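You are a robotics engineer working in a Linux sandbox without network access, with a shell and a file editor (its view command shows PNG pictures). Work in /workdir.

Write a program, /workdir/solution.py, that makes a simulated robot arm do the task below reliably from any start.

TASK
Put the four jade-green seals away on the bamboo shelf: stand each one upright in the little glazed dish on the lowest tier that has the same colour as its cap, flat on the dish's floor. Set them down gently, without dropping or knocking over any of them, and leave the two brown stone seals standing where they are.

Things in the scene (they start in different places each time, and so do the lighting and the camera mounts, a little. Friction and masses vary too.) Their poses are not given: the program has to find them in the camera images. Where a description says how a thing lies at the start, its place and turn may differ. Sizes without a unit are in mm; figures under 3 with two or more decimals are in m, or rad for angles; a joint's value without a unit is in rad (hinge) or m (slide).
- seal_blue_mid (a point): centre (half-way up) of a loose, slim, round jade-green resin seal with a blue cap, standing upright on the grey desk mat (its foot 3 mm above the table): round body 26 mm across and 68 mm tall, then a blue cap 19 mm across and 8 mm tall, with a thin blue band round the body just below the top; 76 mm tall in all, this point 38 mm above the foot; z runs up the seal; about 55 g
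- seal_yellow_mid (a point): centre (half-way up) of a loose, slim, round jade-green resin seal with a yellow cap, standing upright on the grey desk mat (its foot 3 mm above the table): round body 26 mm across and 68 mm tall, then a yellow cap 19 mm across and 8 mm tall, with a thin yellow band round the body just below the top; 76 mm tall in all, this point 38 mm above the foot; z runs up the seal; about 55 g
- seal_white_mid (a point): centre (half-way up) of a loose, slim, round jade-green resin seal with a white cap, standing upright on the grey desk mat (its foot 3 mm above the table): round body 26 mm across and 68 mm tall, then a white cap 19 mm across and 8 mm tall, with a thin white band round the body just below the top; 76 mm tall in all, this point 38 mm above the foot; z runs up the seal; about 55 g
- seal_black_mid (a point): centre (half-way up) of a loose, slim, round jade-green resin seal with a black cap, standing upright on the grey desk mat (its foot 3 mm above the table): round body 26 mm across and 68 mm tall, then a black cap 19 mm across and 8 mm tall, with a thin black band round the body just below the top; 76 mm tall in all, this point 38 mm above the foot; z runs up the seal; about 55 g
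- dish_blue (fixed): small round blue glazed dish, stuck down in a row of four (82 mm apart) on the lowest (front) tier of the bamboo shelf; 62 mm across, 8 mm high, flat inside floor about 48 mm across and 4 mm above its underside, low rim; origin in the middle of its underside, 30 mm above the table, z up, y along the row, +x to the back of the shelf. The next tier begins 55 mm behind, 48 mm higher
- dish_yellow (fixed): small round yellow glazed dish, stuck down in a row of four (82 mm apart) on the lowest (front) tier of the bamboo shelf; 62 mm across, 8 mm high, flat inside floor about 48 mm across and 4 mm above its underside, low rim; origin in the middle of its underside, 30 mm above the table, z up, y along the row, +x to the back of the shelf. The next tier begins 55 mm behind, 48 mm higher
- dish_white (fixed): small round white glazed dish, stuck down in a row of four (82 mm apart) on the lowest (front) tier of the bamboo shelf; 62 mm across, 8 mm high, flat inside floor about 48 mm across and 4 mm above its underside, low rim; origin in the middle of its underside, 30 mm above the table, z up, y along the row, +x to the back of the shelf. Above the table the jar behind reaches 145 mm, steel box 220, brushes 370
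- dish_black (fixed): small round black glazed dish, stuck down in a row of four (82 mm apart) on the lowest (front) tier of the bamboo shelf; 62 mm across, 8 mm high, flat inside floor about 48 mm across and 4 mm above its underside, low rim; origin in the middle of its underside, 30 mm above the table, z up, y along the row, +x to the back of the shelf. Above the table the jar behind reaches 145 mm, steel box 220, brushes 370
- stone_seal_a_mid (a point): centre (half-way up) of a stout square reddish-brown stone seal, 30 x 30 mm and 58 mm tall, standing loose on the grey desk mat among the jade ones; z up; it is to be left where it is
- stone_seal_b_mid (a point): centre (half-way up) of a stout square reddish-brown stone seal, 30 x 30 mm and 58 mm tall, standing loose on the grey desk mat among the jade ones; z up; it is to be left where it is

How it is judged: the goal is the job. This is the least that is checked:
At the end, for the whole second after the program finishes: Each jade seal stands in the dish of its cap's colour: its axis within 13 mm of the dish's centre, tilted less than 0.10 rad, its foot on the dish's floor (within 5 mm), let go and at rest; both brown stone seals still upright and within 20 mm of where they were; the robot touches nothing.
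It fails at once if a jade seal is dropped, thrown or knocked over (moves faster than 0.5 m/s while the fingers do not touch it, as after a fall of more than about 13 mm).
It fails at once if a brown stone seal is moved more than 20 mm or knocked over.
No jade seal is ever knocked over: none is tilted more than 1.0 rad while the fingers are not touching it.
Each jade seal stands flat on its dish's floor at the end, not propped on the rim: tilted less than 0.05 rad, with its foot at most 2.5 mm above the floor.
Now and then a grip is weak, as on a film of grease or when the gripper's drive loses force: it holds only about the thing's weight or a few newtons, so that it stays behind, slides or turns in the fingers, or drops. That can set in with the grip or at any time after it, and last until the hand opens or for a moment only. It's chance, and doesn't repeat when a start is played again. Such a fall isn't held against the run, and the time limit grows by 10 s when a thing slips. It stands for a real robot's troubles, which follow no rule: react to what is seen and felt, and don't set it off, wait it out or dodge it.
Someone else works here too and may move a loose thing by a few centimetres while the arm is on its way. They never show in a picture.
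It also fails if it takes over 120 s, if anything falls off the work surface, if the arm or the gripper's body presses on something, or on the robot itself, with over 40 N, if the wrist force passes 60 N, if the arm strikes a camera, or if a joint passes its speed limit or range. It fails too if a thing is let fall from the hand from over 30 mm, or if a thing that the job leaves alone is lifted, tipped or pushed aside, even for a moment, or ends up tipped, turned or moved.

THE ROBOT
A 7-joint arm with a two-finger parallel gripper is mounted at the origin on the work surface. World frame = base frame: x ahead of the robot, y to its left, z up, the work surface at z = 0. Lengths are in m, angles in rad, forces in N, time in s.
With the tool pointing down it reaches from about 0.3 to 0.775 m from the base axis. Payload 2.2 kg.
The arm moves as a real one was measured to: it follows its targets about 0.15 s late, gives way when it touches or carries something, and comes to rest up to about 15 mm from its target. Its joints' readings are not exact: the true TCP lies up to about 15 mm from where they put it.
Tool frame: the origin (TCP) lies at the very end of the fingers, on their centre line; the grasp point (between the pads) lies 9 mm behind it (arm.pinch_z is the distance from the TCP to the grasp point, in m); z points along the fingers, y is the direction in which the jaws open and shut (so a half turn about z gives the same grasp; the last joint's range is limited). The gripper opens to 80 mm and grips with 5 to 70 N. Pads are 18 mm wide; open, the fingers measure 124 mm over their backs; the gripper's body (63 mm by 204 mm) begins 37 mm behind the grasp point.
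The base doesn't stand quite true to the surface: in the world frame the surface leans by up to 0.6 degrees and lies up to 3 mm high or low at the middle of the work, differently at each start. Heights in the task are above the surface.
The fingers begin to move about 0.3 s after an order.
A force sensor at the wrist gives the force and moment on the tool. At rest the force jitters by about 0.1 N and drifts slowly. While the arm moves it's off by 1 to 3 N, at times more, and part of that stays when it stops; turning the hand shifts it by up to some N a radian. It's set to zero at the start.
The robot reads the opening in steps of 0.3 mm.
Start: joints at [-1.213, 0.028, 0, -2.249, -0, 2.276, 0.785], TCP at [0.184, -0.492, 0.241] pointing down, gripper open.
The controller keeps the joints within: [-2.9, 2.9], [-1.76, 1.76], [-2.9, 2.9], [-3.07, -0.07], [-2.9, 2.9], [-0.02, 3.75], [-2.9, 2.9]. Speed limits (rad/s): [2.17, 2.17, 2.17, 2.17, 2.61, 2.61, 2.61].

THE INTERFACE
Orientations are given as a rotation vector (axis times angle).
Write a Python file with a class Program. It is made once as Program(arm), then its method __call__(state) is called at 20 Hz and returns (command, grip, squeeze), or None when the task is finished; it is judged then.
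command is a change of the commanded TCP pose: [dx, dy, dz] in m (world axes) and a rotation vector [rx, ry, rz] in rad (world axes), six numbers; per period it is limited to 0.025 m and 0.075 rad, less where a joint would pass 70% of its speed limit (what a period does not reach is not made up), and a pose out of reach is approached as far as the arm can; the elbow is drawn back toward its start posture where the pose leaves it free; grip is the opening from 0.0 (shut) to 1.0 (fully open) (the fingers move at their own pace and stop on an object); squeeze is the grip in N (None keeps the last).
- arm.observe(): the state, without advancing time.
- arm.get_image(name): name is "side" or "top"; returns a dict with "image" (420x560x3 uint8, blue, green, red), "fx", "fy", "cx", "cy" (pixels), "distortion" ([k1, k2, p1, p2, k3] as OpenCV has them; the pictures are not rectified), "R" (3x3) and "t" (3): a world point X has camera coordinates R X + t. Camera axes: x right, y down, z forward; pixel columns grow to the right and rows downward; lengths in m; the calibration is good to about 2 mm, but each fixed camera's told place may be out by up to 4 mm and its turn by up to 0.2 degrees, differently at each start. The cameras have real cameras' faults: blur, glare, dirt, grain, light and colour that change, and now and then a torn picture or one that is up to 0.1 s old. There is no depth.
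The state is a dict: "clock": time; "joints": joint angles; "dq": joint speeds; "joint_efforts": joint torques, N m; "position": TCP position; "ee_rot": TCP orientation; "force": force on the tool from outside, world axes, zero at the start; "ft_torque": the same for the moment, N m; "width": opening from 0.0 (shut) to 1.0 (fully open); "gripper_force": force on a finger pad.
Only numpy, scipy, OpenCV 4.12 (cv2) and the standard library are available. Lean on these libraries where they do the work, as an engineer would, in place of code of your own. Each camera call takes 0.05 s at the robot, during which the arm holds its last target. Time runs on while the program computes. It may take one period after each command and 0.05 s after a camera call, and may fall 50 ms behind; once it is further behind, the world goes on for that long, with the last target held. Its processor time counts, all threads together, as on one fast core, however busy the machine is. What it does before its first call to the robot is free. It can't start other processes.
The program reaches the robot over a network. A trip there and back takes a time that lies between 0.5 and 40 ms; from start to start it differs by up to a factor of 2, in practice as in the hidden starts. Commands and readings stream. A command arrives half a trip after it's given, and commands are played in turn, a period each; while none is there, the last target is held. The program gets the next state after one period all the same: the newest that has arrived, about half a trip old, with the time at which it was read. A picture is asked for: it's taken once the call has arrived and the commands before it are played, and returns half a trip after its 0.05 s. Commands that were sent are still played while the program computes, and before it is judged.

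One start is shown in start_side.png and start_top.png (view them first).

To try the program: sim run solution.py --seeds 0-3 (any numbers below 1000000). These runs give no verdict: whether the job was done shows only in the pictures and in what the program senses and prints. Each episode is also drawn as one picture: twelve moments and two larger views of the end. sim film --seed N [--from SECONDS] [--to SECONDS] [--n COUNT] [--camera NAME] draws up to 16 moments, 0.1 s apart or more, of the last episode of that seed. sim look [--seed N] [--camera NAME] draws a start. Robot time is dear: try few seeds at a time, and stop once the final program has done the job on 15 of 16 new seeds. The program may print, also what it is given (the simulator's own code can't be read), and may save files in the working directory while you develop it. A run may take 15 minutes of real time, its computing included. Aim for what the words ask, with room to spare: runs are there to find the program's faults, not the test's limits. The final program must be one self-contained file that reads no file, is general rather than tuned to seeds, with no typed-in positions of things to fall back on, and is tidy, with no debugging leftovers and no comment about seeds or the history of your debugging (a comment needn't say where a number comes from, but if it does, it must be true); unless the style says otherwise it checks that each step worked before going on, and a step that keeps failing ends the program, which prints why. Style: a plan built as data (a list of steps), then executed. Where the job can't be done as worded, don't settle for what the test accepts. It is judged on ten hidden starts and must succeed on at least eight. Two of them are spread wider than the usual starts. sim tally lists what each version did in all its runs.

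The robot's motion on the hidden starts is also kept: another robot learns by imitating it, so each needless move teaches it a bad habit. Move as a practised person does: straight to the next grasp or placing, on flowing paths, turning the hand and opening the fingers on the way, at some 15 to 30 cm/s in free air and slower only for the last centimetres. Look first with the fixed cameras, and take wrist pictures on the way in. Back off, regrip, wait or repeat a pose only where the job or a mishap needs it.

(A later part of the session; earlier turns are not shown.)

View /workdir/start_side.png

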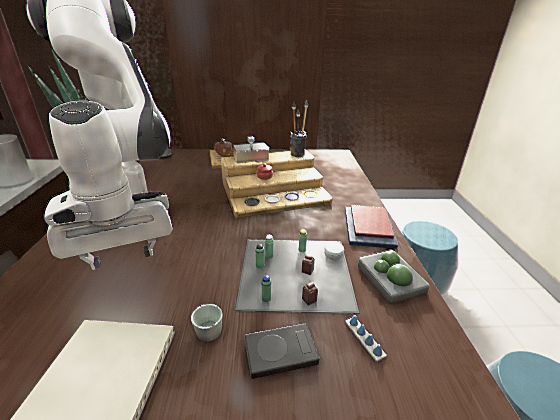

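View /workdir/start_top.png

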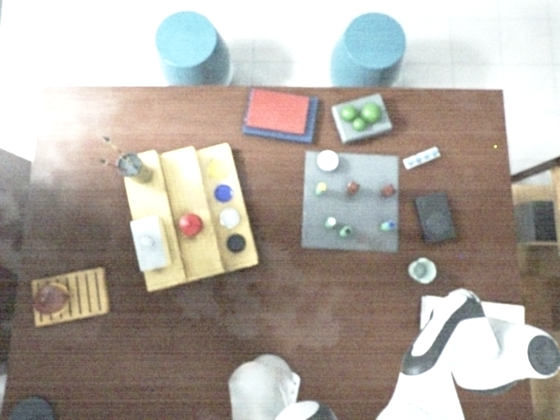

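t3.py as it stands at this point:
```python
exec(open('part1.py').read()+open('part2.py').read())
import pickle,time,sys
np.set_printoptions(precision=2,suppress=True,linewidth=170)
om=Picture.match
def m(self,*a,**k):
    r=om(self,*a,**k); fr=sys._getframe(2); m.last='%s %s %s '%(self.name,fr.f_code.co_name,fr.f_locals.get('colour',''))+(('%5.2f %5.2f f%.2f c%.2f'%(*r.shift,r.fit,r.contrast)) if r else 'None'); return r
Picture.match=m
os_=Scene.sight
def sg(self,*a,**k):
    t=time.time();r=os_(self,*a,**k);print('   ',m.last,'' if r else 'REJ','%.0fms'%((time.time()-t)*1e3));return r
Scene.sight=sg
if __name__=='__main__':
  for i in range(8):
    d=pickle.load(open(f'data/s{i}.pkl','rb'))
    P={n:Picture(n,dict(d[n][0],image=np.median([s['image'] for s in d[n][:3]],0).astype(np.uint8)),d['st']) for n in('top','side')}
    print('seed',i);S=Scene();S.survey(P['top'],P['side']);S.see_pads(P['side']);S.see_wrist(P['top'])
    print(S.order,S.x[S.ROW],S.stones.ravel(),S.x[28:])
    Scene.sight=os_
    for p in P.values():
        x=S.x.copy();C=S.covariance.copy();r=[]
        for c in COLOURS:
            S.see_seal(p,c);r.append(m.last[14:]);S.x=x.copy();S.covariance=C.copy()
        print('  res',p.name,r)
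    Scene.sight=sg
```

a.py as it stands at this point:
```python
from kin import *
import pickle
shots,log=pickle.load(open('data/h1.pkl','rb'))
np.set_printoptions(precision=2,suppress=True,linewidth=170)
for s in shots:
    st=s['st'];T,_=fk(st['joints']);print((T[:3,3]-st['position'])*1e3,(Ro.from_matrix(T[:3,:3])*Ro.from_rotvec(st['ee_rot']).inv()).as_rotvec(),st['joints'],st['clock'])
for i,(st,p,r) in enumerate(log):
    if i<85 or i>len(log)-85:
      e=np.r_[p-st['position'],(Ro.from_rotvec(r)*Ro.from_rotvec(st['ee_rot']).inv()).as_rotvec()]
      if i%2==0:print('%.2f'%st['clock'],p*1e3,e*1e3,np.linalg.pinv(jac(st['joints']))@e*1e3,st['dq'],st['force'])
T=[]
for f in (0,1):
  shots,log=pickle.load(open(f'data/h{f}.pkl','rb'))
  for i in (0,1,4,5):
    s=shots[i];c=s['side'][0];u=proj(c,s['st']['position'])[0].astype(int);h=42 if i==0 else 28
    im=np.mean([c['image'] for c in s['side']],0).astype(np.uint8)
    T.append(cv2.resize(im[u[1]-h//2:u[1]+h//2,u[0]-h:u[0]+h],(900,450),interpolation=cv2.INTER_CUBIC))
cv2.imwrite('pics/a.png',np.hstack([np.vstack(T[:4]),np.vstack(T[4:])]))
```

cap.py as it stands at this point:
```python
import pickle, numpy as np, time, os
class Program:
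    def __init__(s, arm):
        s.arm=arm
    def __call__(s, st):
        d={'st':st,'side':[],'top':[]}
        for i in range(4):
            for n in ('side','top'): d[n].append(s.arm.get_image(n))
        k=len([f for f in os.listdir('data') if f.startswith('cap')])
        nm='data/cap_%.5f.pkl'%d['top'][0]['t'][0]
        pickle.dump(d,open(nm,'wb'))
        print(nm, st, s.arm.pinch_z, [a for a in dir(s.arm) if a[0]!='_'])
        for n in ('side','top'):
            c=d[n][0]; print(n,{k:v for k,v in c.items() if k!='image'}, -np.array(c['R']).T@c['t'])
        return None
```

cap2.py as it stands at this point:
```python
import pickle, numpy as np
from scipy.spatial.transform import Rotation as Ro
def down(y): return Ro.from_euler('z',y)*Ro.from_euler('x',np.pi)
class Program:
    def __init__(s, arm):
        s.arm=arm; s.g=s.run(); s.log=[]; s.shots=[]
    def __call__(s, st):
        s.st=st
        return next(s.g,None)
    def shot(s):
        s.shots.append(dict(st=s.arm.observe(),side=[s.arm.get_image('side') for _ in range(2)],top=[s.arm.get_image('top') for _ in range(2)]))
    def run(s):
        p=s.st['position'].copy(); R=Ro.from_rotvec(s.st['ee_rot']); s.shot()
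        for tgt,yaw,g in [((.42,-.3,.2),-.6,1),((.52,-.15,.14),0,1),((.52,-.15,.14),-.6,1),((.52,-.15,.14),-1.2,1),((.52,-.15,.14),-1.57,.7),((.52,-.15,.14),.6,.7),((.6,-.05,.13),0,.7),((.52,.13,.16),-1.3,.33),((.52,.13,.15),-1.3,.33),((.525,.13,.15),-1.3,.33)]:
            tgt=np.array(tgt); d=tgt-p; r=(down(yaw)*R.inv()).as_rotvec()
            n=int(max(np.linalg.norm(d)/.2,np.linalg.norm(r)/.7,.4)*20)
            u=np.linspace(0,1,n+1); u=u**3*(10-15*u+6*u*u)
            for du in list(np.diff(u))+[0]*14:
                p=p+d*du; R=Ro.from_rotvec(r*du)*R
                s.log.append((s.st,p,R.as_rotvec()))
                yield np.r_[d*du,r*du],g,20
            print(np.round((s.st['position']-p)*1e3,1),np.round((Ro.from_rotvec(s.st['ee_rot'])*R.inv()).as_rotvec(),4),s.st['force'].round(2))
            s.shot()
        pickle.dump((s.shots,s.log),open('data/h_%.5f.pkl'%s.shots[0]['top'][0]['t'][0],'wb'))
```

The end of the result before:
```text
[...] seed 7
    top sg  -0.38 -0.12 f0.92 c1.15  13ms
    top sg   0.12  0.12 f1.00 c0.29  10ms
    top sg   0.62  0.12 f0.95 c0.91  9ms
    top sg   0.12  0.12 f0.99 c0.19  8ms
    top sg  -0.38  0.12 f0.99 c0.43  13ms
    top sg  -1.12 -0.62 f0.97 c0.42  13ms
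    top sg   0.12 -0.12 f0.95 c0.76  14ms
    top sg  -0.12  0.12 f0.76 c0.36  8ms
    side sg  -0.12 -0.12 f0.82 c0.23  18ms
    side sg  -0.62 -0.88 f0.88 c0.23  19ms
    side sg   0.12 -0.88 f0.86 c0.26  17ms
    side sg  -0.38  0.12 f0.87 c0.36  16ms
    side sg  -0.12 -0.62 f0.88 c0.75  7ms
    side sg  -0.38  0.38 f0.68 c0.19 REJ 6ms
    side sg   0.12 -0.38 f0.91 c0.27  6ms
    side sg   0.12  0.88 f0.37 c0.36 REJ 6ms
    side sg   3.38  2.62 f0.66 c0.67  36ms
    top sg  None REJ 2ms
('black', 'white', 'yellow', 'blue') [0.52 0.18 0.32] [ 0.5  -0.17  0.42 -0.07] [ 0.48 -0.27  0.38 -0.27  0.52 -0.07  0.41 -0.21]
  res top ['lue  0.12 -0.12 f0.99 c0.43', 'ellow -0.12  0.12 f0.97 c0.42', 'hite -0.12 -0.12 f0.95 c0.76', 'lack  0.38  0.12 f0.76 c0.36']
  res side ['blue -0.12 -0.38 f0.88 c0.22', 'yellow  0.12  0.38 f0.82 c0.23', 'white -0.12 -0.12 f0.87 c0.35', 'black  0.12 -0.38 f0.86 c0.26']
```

```bash
cd /workdir; cat > t4.py <<'E'
exec(open('t3.py').read().split("if __name__")[0])
Scene.sight=os_
for f in (0,1):
    shots,log=pickle.load(open(f'data/h{f}.pkl','rb'))
    S=Scene()
    for s in shots:
        st=s['st'];top=Picture('top',s['top'][0],st);side=Picture('side',s['side'][0],st)
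        fr=S.frames(S.x,st['joints']);c=carry_along(fr[5],DISC_CENTRE)
        out=[]
        for r in (.029,.031,.033):
            out.append(top.match([(1,cylinder(c,r,0,0,fr[5][:3,1]))],-LIGHT,10,rim=2.))
        p=side.match(finger_shape(fr[-1],st['width']*.08,side.eye),-LIGHT,9,rim=2.)
        g=lambda m: m and '%5.2f %5.2f f%.2f c%.2f'%(*m.shift,m.fit,m.contrast)
        print(st['position'],c,'|'.join(str(g(o)) for o in out),'pads',g(p))
E
OMP_NUM_THREADS=1 python3 t4.py
sed -i "s/for i in range(4):/for i in range(3):/; s/^        print(nm, st.*/        print(nm)/; /for n in ('side','top'):\$/,+1d" cap.py; cat cap.py; sim run cap.py --seeds 8-31 | grep data/ | awk '{print "mv " $1 " data/s" NR+7 ".pkl"}' | sh; ls data
```

```text
import pickle, numpy as np, time, os
class Program:
    def __init__(s, arm):
        s.arm=arm
    def __call__(s, st):
        d={'st':st,'side':[],'top':[]}
        for i in range(3):
            for n in ('side','top'): d[n].append(s.arm.get_image(n))
        k=len([f for f in os.listdir('data') if f.startswith('cap')])
        nm='data/cap_%.5f.pkl'%d['top'][0]['t'][0]
        pickle.dump(d,open(nm,'wb'))
        print(nm)
        return None
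h0.pkl
h1.pkl
s0.pkl
s1.pkl
s10.pkl
s11.pkl
s12.pkl
s13.pkl
s14.pkl
s15.pkl
s16.pkl
s17.pkl
s18.pkl
s19.pkl
s2.pkl
s20.pkl
s21.pkl
s22.pkl
s23.pkl
s24.pkl
s25.pkl
s26.pkl
s27.pkl
s28.pkl
s29.pkl
s3.pkl
s30.pkl
s31.pkl
s4.pkl
s5.pkl
s6.pkl
s7.pkl
s8.pkl
s9.pkl
Traceback (most recent call last):
  File "/workdir/t4.py", line 11, in <module>
    out.append(top.match([(1,cylinder(c,r,0,0,fr[5][:3,1]))],-LIGHT,10,rim=2.))
               ~~~~~~~~~^^^^^^^^^^^^^^^^^^^^^^^^^^^^^^^^^^^^^^^^^^^^^^^^^^^^^^
  File "<string>", line 6, in m
ValueError: call stack is not deep enough
```

```bash
cd /workdir; sed -i 's/sys._getframe(2)/sys._getframe(3)/' t3.py; sed -i 's/^Scene.sight=os_/Scene.sight=os_;Picture.match=om/' t4.py; OMP_NUM_THREADS=1 python3 t4.py
```

```text
[ 0.18 -0.49  0.24] [ 0.18 -0.49  0.54] None|None|None pads  4.38  2.62 f0.67 c0.30
[ 0.42 -0.3   0.2 ] [ 0.42 -0.3   0.5 ] -3.88 -1.62 f0.66 c0.48|-4.12 -1.12 f0.79 c0.71|-4.62 -0.88 f0.68 c0.77 pads  0.38  1.62 f0.63 c0.82
[ 0.52 -0.15  0.14] [ 0.52 -0.15  0.44] -1.88 -0.38 f0.79 c0.53|-2.38  0.12 f0.87 c0.80|-2.38  0.62 f0.76 c0.88 pads -2.88 -6.88 f0.66 c0.52
[ 0.52 -0.15  0.14] [ 0.52 -0.15  0.44] -2.12 -0.12 f0.81 c0.59|-2.38  0.12 f0.86 c0.81|-2.88  0.62 f0.75 c0.87 pads -1.12  0.38 f0.66 c0.97
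[ 0.52 -0.15  0.14] [ 0.52 -0.15  0.44] -2.12 -0.12 f0.81 c0.56|-2.62  0.12 f0.88 c0.81|-2.88  0.38 f0.77 c0.87 pads -0.38  1.38 f0.58 c0.69
[ 0.52 -0.15  0.14] [ 0.52 -0.15  0.44] -1.88 -0.38 f0.76 c0.50|-2.38  0.12 f0.85 c0.77|-2.62  0.62 f0.75 c0.85 pads -0.62  0.62 f0.74 c1.05
[ 0.52 -0.15  0.14] [ 0.52 -0.15  0.44] -2.38 -0.38 f0.78 c0.56|-2.62  0.12 f0.86 c0.81|-2.88  0.62 f0.77 c0.90 pads -0.12  0.38 f0.72 c0.58
[ 0.6  -0.05  0.13] [ 0.59 -0.05  0.43] -0.88  0.62 f0.84 c0.61|-1.12  0.88 f0.88 c0.81|-1.12  1.62 f0.76 c0.85 pads -0.88  1.38 f0.92 c0.22
[0.53 0.13 0.16] [0.52 0.13 0.45]  0.88 -0.38 f0.87 c0.67| 0.38  0.12 f0.92 c0.88| 0.38  0.12 f0.84 c0.98 pads -0.88  0.88 f0.59 c0.89
[0.52 0.13 0.15] [0.52 0.13 0.45]  1.12 -0.38 f0.86 c0.67| 0.38  0.12 f0.92 c0.89| 0.38  0.12 f0.84 c1.00 pads -0.88  1.12 f0.71 c1.12
[0.52 0.13 0.15] [0.52 0.13 0.45]  1.12 -0.38 f0.84 c0.65| 0.38  0.12 f0.91 c0.89| 0.38  0.12 f0.84 c1.01 pads -0.88  0.88 f0.74 c1.20
[ 0.18 -0.49  0.24] [ 0.18 -0.49  0.54] None|None|None pads  5.12  1.62 f0.75 c0.85
[ 0.42 -0.3   0.2 ] [ 0.42 -0.3   0.5 ] -5.62  2.88 f0.77 c0.46|-6.38  2.38 f0.82 c0.67|-6.62  2.62 f0.69 c0.72 pads  1.38  1.12 f0.52 c0.68
[ 0.52 -0.15  0.14] [ 0.52 -0.15  0.44] -3.62  4.12 f0.77 c0.50|-4.38  3.62 f0.85 c0.65|-4.62  3.88 f0.77 c0.72 pads  0.12  1.62 f0.84 c0.09
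[ 0.52 -0.15  0.14] [ 0.52 -0.15  0.44] -3.62  3.88 f0.79 c0.52|-4.12  3.88 f0.85 c0.66|-4.62  3.88 f0.77 c0.72 pads -0.62  0.88 f0.62 c1.38
[ 0.52 -0.15  0.14] [ 0.52 -0.15  0.44] -3.38  4.12 f0.75 c0.51|-4.38  3.62 f0.83 c0.64|-4.62  4.12 f0.76 c0.72 pads -0.12  1.12 f0.85 c1.29
[ 0.52 -0.15  0.14] [ 0.52 -0.15  0.44] -3.38  4.12 f0.76 c0.51|-4.38  3.62 f0.81 c0.64|-4.62  4.12 f0.74 c0.71 pads  0.12  1.62 f0.79 c1.01
[ 0.52 -0.15  0.14] [ 0.52 -0.15  0.44] -3.88  3.88 f0.80 c0.52|-4.62  3.88 f0.85 c0.67|-4.88  4.12 f0.77 c0.74 pads  0.38  1.88 f0.75 c0.71
[ 0.6  -0.05  0.13] [ 0.59 -0.05  0.43] -2.12  4.62 f0.65 c0.40|-3.38  4.62 f0.73 c0.49|-3.62  4.88 f0.66 c0.52 pads -0.62  1.38 f0.92 c0.39
[0.53 0.13 0.16] [0.52 0.13 0.45] -3.62  5.62 f0.56 c0.44|-1.88  3.88 f0.68 c0.52|-1.88  4.12 f0.67 c0.60 pads -0.38  1.62 f0.67 c1.40
[0.52 0.13 0.15] [0.52 0.13 0.45] -3.62  5.38 f0.57 c0.44|-1.62  3.88 f0.70 c0.52|-1.62  4.12 f0.68 c0.59 pads -0.12  1.88 f0.70 c1.54
[0.52 0.13 0.15] [0.52 0.13 0.45] -3.62  5.62 f0.55 c0.43|-1.88  3.88 f0.68 c0.51|-1.62  3.88 f0.66 c0.57 pads -0.38  1.88 f0.70 c1.58
```

```bash
cd /workdir; python3 - <<'E'
s=open('cap2.py').read()
i=s.index('[((.42,-.3,.2)');j=s.index(':\n',i)
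s=s[:i]+"[(p,-1.45,.75) for p in [(.38,-.33,.16),(.6,-.3,.13),(.5,-.15,.13),(.38,-.05,.13),(.63,-.02,.13),(.62,.16,.17),(.42,.1,.17),(.5,-.15,.13),(.5,-.15,.25),(.38,-.33,.16),(.184,-.492,.24)]]"+s[j:]
s=s.replace('[0]*14','[0]*8').replace("            print(","            0 and print(")
open('cap3.py','w').write(s)
E
sim run cap3.py --seeds 2,3,5,7 | grep -v peaks; mv data/h_-0.02924.pkl data/h2.pkl;mv data/h_-0.00528.pkl data/h3.pkl;mv data/h_-0.01103.pkl data/h5.pkl;mv data/h_-0.01124.pkl data/h7.pkl
cat > t4.py <<'E'
exec(open('t3.py').read().split("if __name__")[0])
Scene.sight=os_;Picture.match=om
D=[]
for f in (0,1,2,3,5,7):
    shots,log=pickle.load(open(f'data/h{f}.pkl','rb'))
    S=Scene();s=shots[0];S.survey(Picture('top',s['top'][0],s['st']),Picture('side',s['side'][0],s['st']))
    print(f);M=[]
    for s in shots:
        st=s['st'];top=Picture('top',s['top'][0],st);side=Picture('side',s['side'][0],st)
        fr=joint_frames(st['joints']);c=carry_along(fr[5],DISC_CENTRE-[0,.005,0])
        d=top.match([(1,cylinder(c,.031,0,0,fr[5][:3,1]))],-LIGHT,10,rim=2.)
        p=side.match(finger_shape(fr[-1],st['width']*.08,side.eye),-LIGHT,9 if st['position'][0]<.3 else 6,rim=2.)
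        g=lambda m: m and '%5.2f %5.2f f%.2f c%.2f'%(*m.shift,m.fit,m.contrast)
        if f>1:print(st['position'],g(d),'pads',g(p))
        top.image=side.image=None
        if d: M.append((top,top.project(c)+d.shift))
        if p and (f>1 or st['joints'][6]>1.5 or st['position'][0]<.3): M.append((side,side.project(fr[-1][:3,3])+p.shift))
    D.append((S.x,S.covariance,M))
pickle.dump(D,open('data/D.pkl','wb'))
E
OMP_NUM_THREADS=1 python3 t4.py
```

```text
seed 2: ran (20.17 s)
seed 3: ran (20.33 s)
seed 5: ran (20.36 s)
seed 7: ran (20.22 s, 0.09 s of it while the program computed)
seed 2 drawn, picture: /workdir/pics/film_38_2.png
seed 3 drawn, picture: /workdir/pics/film_38_3.png
seed 5 drawn, picture: /workdir/pics/film_38_5.png
seed 7 drawn, picture: /workdir/pics/film_38_7.png
4 run
0
1
2
[ 0.18 -0.49  0.24] None pads  6.12  1.88 f0.73 c0.52
[ 0.38 -0.33  0.16] -2.88 -1.88 f0.77 c0.80 pads  2.12  0.12 f0.74 c1.01
[ 0.6  -0.3   0.13] -2.62 -0.88 f0.76 c0.81 pads  0.38  0.12 f0.73 c1.16
[ 0.5  -0.15  0.13] -1.62 -1.12 f0.87 c0.89 pads  0.38  0.88 f0.65 c1.25
[ 0.38 -0.05  0.13] -0.62 -1.38 f0.89 c0.81 pads  0.12  0.88 f0.55 c0.93
[ 0.63 -0.02  0.13] -1.12 -0.38 f0.91 c0.86 pads -0.62  0.62 f0.69 c0.97
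[0.62 0.16 0.17] -0.38 -0.12 f0.86 c0.93 pads -1.12  0.38 f0.79 c1.28
[0.42 0.1  0.17] -0.12 -1.12 f0.91 c0.85 pads -0.38  0.38 f0.81 c1.53
[ 0.5  -0.15  0.13] -1.12 -0.88 f0.90 c0.86 pads  0.12  0.62 f0.62 c1.30
[ 0.5  -0.15  0.25] -2.38 -1.62 f0.82 c0.83 pads  0.62  1.88 f0.69 c1.16
[ 0.38 -0.33  0.16] -2.12 -1.62 f0.77 c0.77 pads  1.88  0.38 f0.71 c0.99
[ 0.19 -0.49  0.24] None pads  5.88  1.38 f0.77 c0.57
3
[ 0.18 -0.49  0.24] None pads  5.38  1.62 f0.72 c0.62
[ 0.38 -0.33  0.16] -1.62 -0.62 f0.80 c0.79 pads  2.12  1.12 f0.44 c0.82
[ 0.6  -0.3   0.13] -1.88  0.38 f0.80 c0.80 pads -0.38  1.62 f0.73 c0.94
[ 0.5  -0.15  0.13] -0.62  0.88 f0.88 c0.86 pads -0.12  1.38 f0.82 c1.40
[ 0.38 -0.05  0.13]  0.38  0.12 f0.90 c0.78 pads  0.12  1.38 f0.65 c1.29
[ 0.63 -0.02  0.13] -0.38  1.38 f0.91 c0.87 pads -0.62  1.88 f0.65 c0.90
[0.62 0.16 0.17]  0.62  1.62 f0.84 c0.86 pads -1.12  2.38 f0.68 c1.28
[0.42 0.1  0.17]  0.38  0.38 f0.91 c0.82 pads -0.38  1.88 f0.72 c1.53
[ 0.5  -0.15  0.13] -0.38  0.62 f0.90 c0.82 pads -0.12  1.62 f0.79 c1.28
[ 0.5  -0.15  0.25] -1.12  0.12 f0.84 c0.78 pads  0.38  1.88 f0.49 c1.19
[ 0.38 -0.33  0.16] -1.12 -0.12 f0.78 c0.73 pads  1.62  1.62 f0.46 c0.78
[ 0.19 -0.49  0.24] None pads  5.12  1.88 f0.74 c0.54
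5
[ 0.18 -0.49  0.24] None pads  3.38  1.38 f0.61 c0.68
[ 0.38 -0.33  0.16] -3.12  1.12 f0.79 c0.62 pads  0.62  0.38 f0.50 c0.79
[ 0.6  -0.3   0.13] -2.88  2.38 f0.79 c0.69 pads -0.62  0.62 f0.65 c1.28
[ 0.5  -0.15  0.13] -1.12  1.88 f0.93 c0.65 pads -0.88  1.38 f0.48 c0.90
[ 0.38 -0.05  0.13] -0.12  1.12 f0.90 c0.58 pads -0.38  0.88 f0.34 c0.80
[ 0.63 -0.02  0.13] -0.62  2.62 f0.89 c0.52 pads -1.12  2.38 f0.48 c0.94
[0.62 0.16 0.17]  0.88  3.12 f0.68 c0.40 pads -1.38  0.38 f0.62 c1.09
[0.42 0.1  0.17]  0.38  1.38 f0.76 c0.51 pads -1.12  0.38 f0.63 c1.22
[ 0.5  -0.15  0.13] -0.88  1.88 f0.94 c0.62 pads -0.88  1.38 f0.50 c0.94
[ 0.5  -0.15  0.25] -2.12  1.62 f0.84 c0.63 pads -0.62  1.38 f0.62 c1.16
[ 0.38 -0.33  0.16] -2.38  1.38 f0.79 c0.59 pads  0.38  0.38 f0.51 c0.82
[ 0.19 -0.49  0.24] None pads  3.38  1.12 f0.58 c0.56
7
[ 0.18 -0.49  0.24] None pads  3.12  1.38 f0.66 c0.69
[ 0.38 -0.33  0.16] -2.12  1.12 f0.80 c0.79 pads  0.12  0.62 f0.63 c1.15
[ 0.6  -0.3   0.13] -2.12  2.12 f0.75 c0.79 pads -1.38  0.88 f0.57 c0.73
[ 0.5  -0.15  0.13] -0.62  2.38 f0.84 c0.82 pads -1.38  0.38 f0.70 c0.78
[ 0.38 -0.05  0.13]  0.62  1.62 f0.89 c0.76 pads -1.38  0.62 f0.71 c1.35
[ 0.63 -0.02  0.13] -0.38  2.88 f0.84 c0.81 pads -2.12  1.38 f0.57 c1.03
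[0.62 0.16 0.17]  0.88  3.88 f0.74 c0.74 pads -2.38  0.62 f0.55 c0.82
[0.42 0.1  0.17]  0.88  1.88 f0.90 c0.76 pads -1.62  0.88 f0.76 c1.27
[ 0.5  -0.15  0.13] -0.62  2.62 f0.81 c0.82 pads -1.62  0.62 f0.66 c0.76
[ 0.5  -0.15  0.25] -1.38  2.38 f0.79 c0.77 pads -0.88  2.38 f0.52 c0.93
[ 0.38 -0.33  0.16] -1.62  1.38 f0.80 c0.75 pads -0.12  0.88 f0.64 c1.21
[ 0.19 -0.49  0.24] None pads  2.88  1.38 f0.65 c0.60
```

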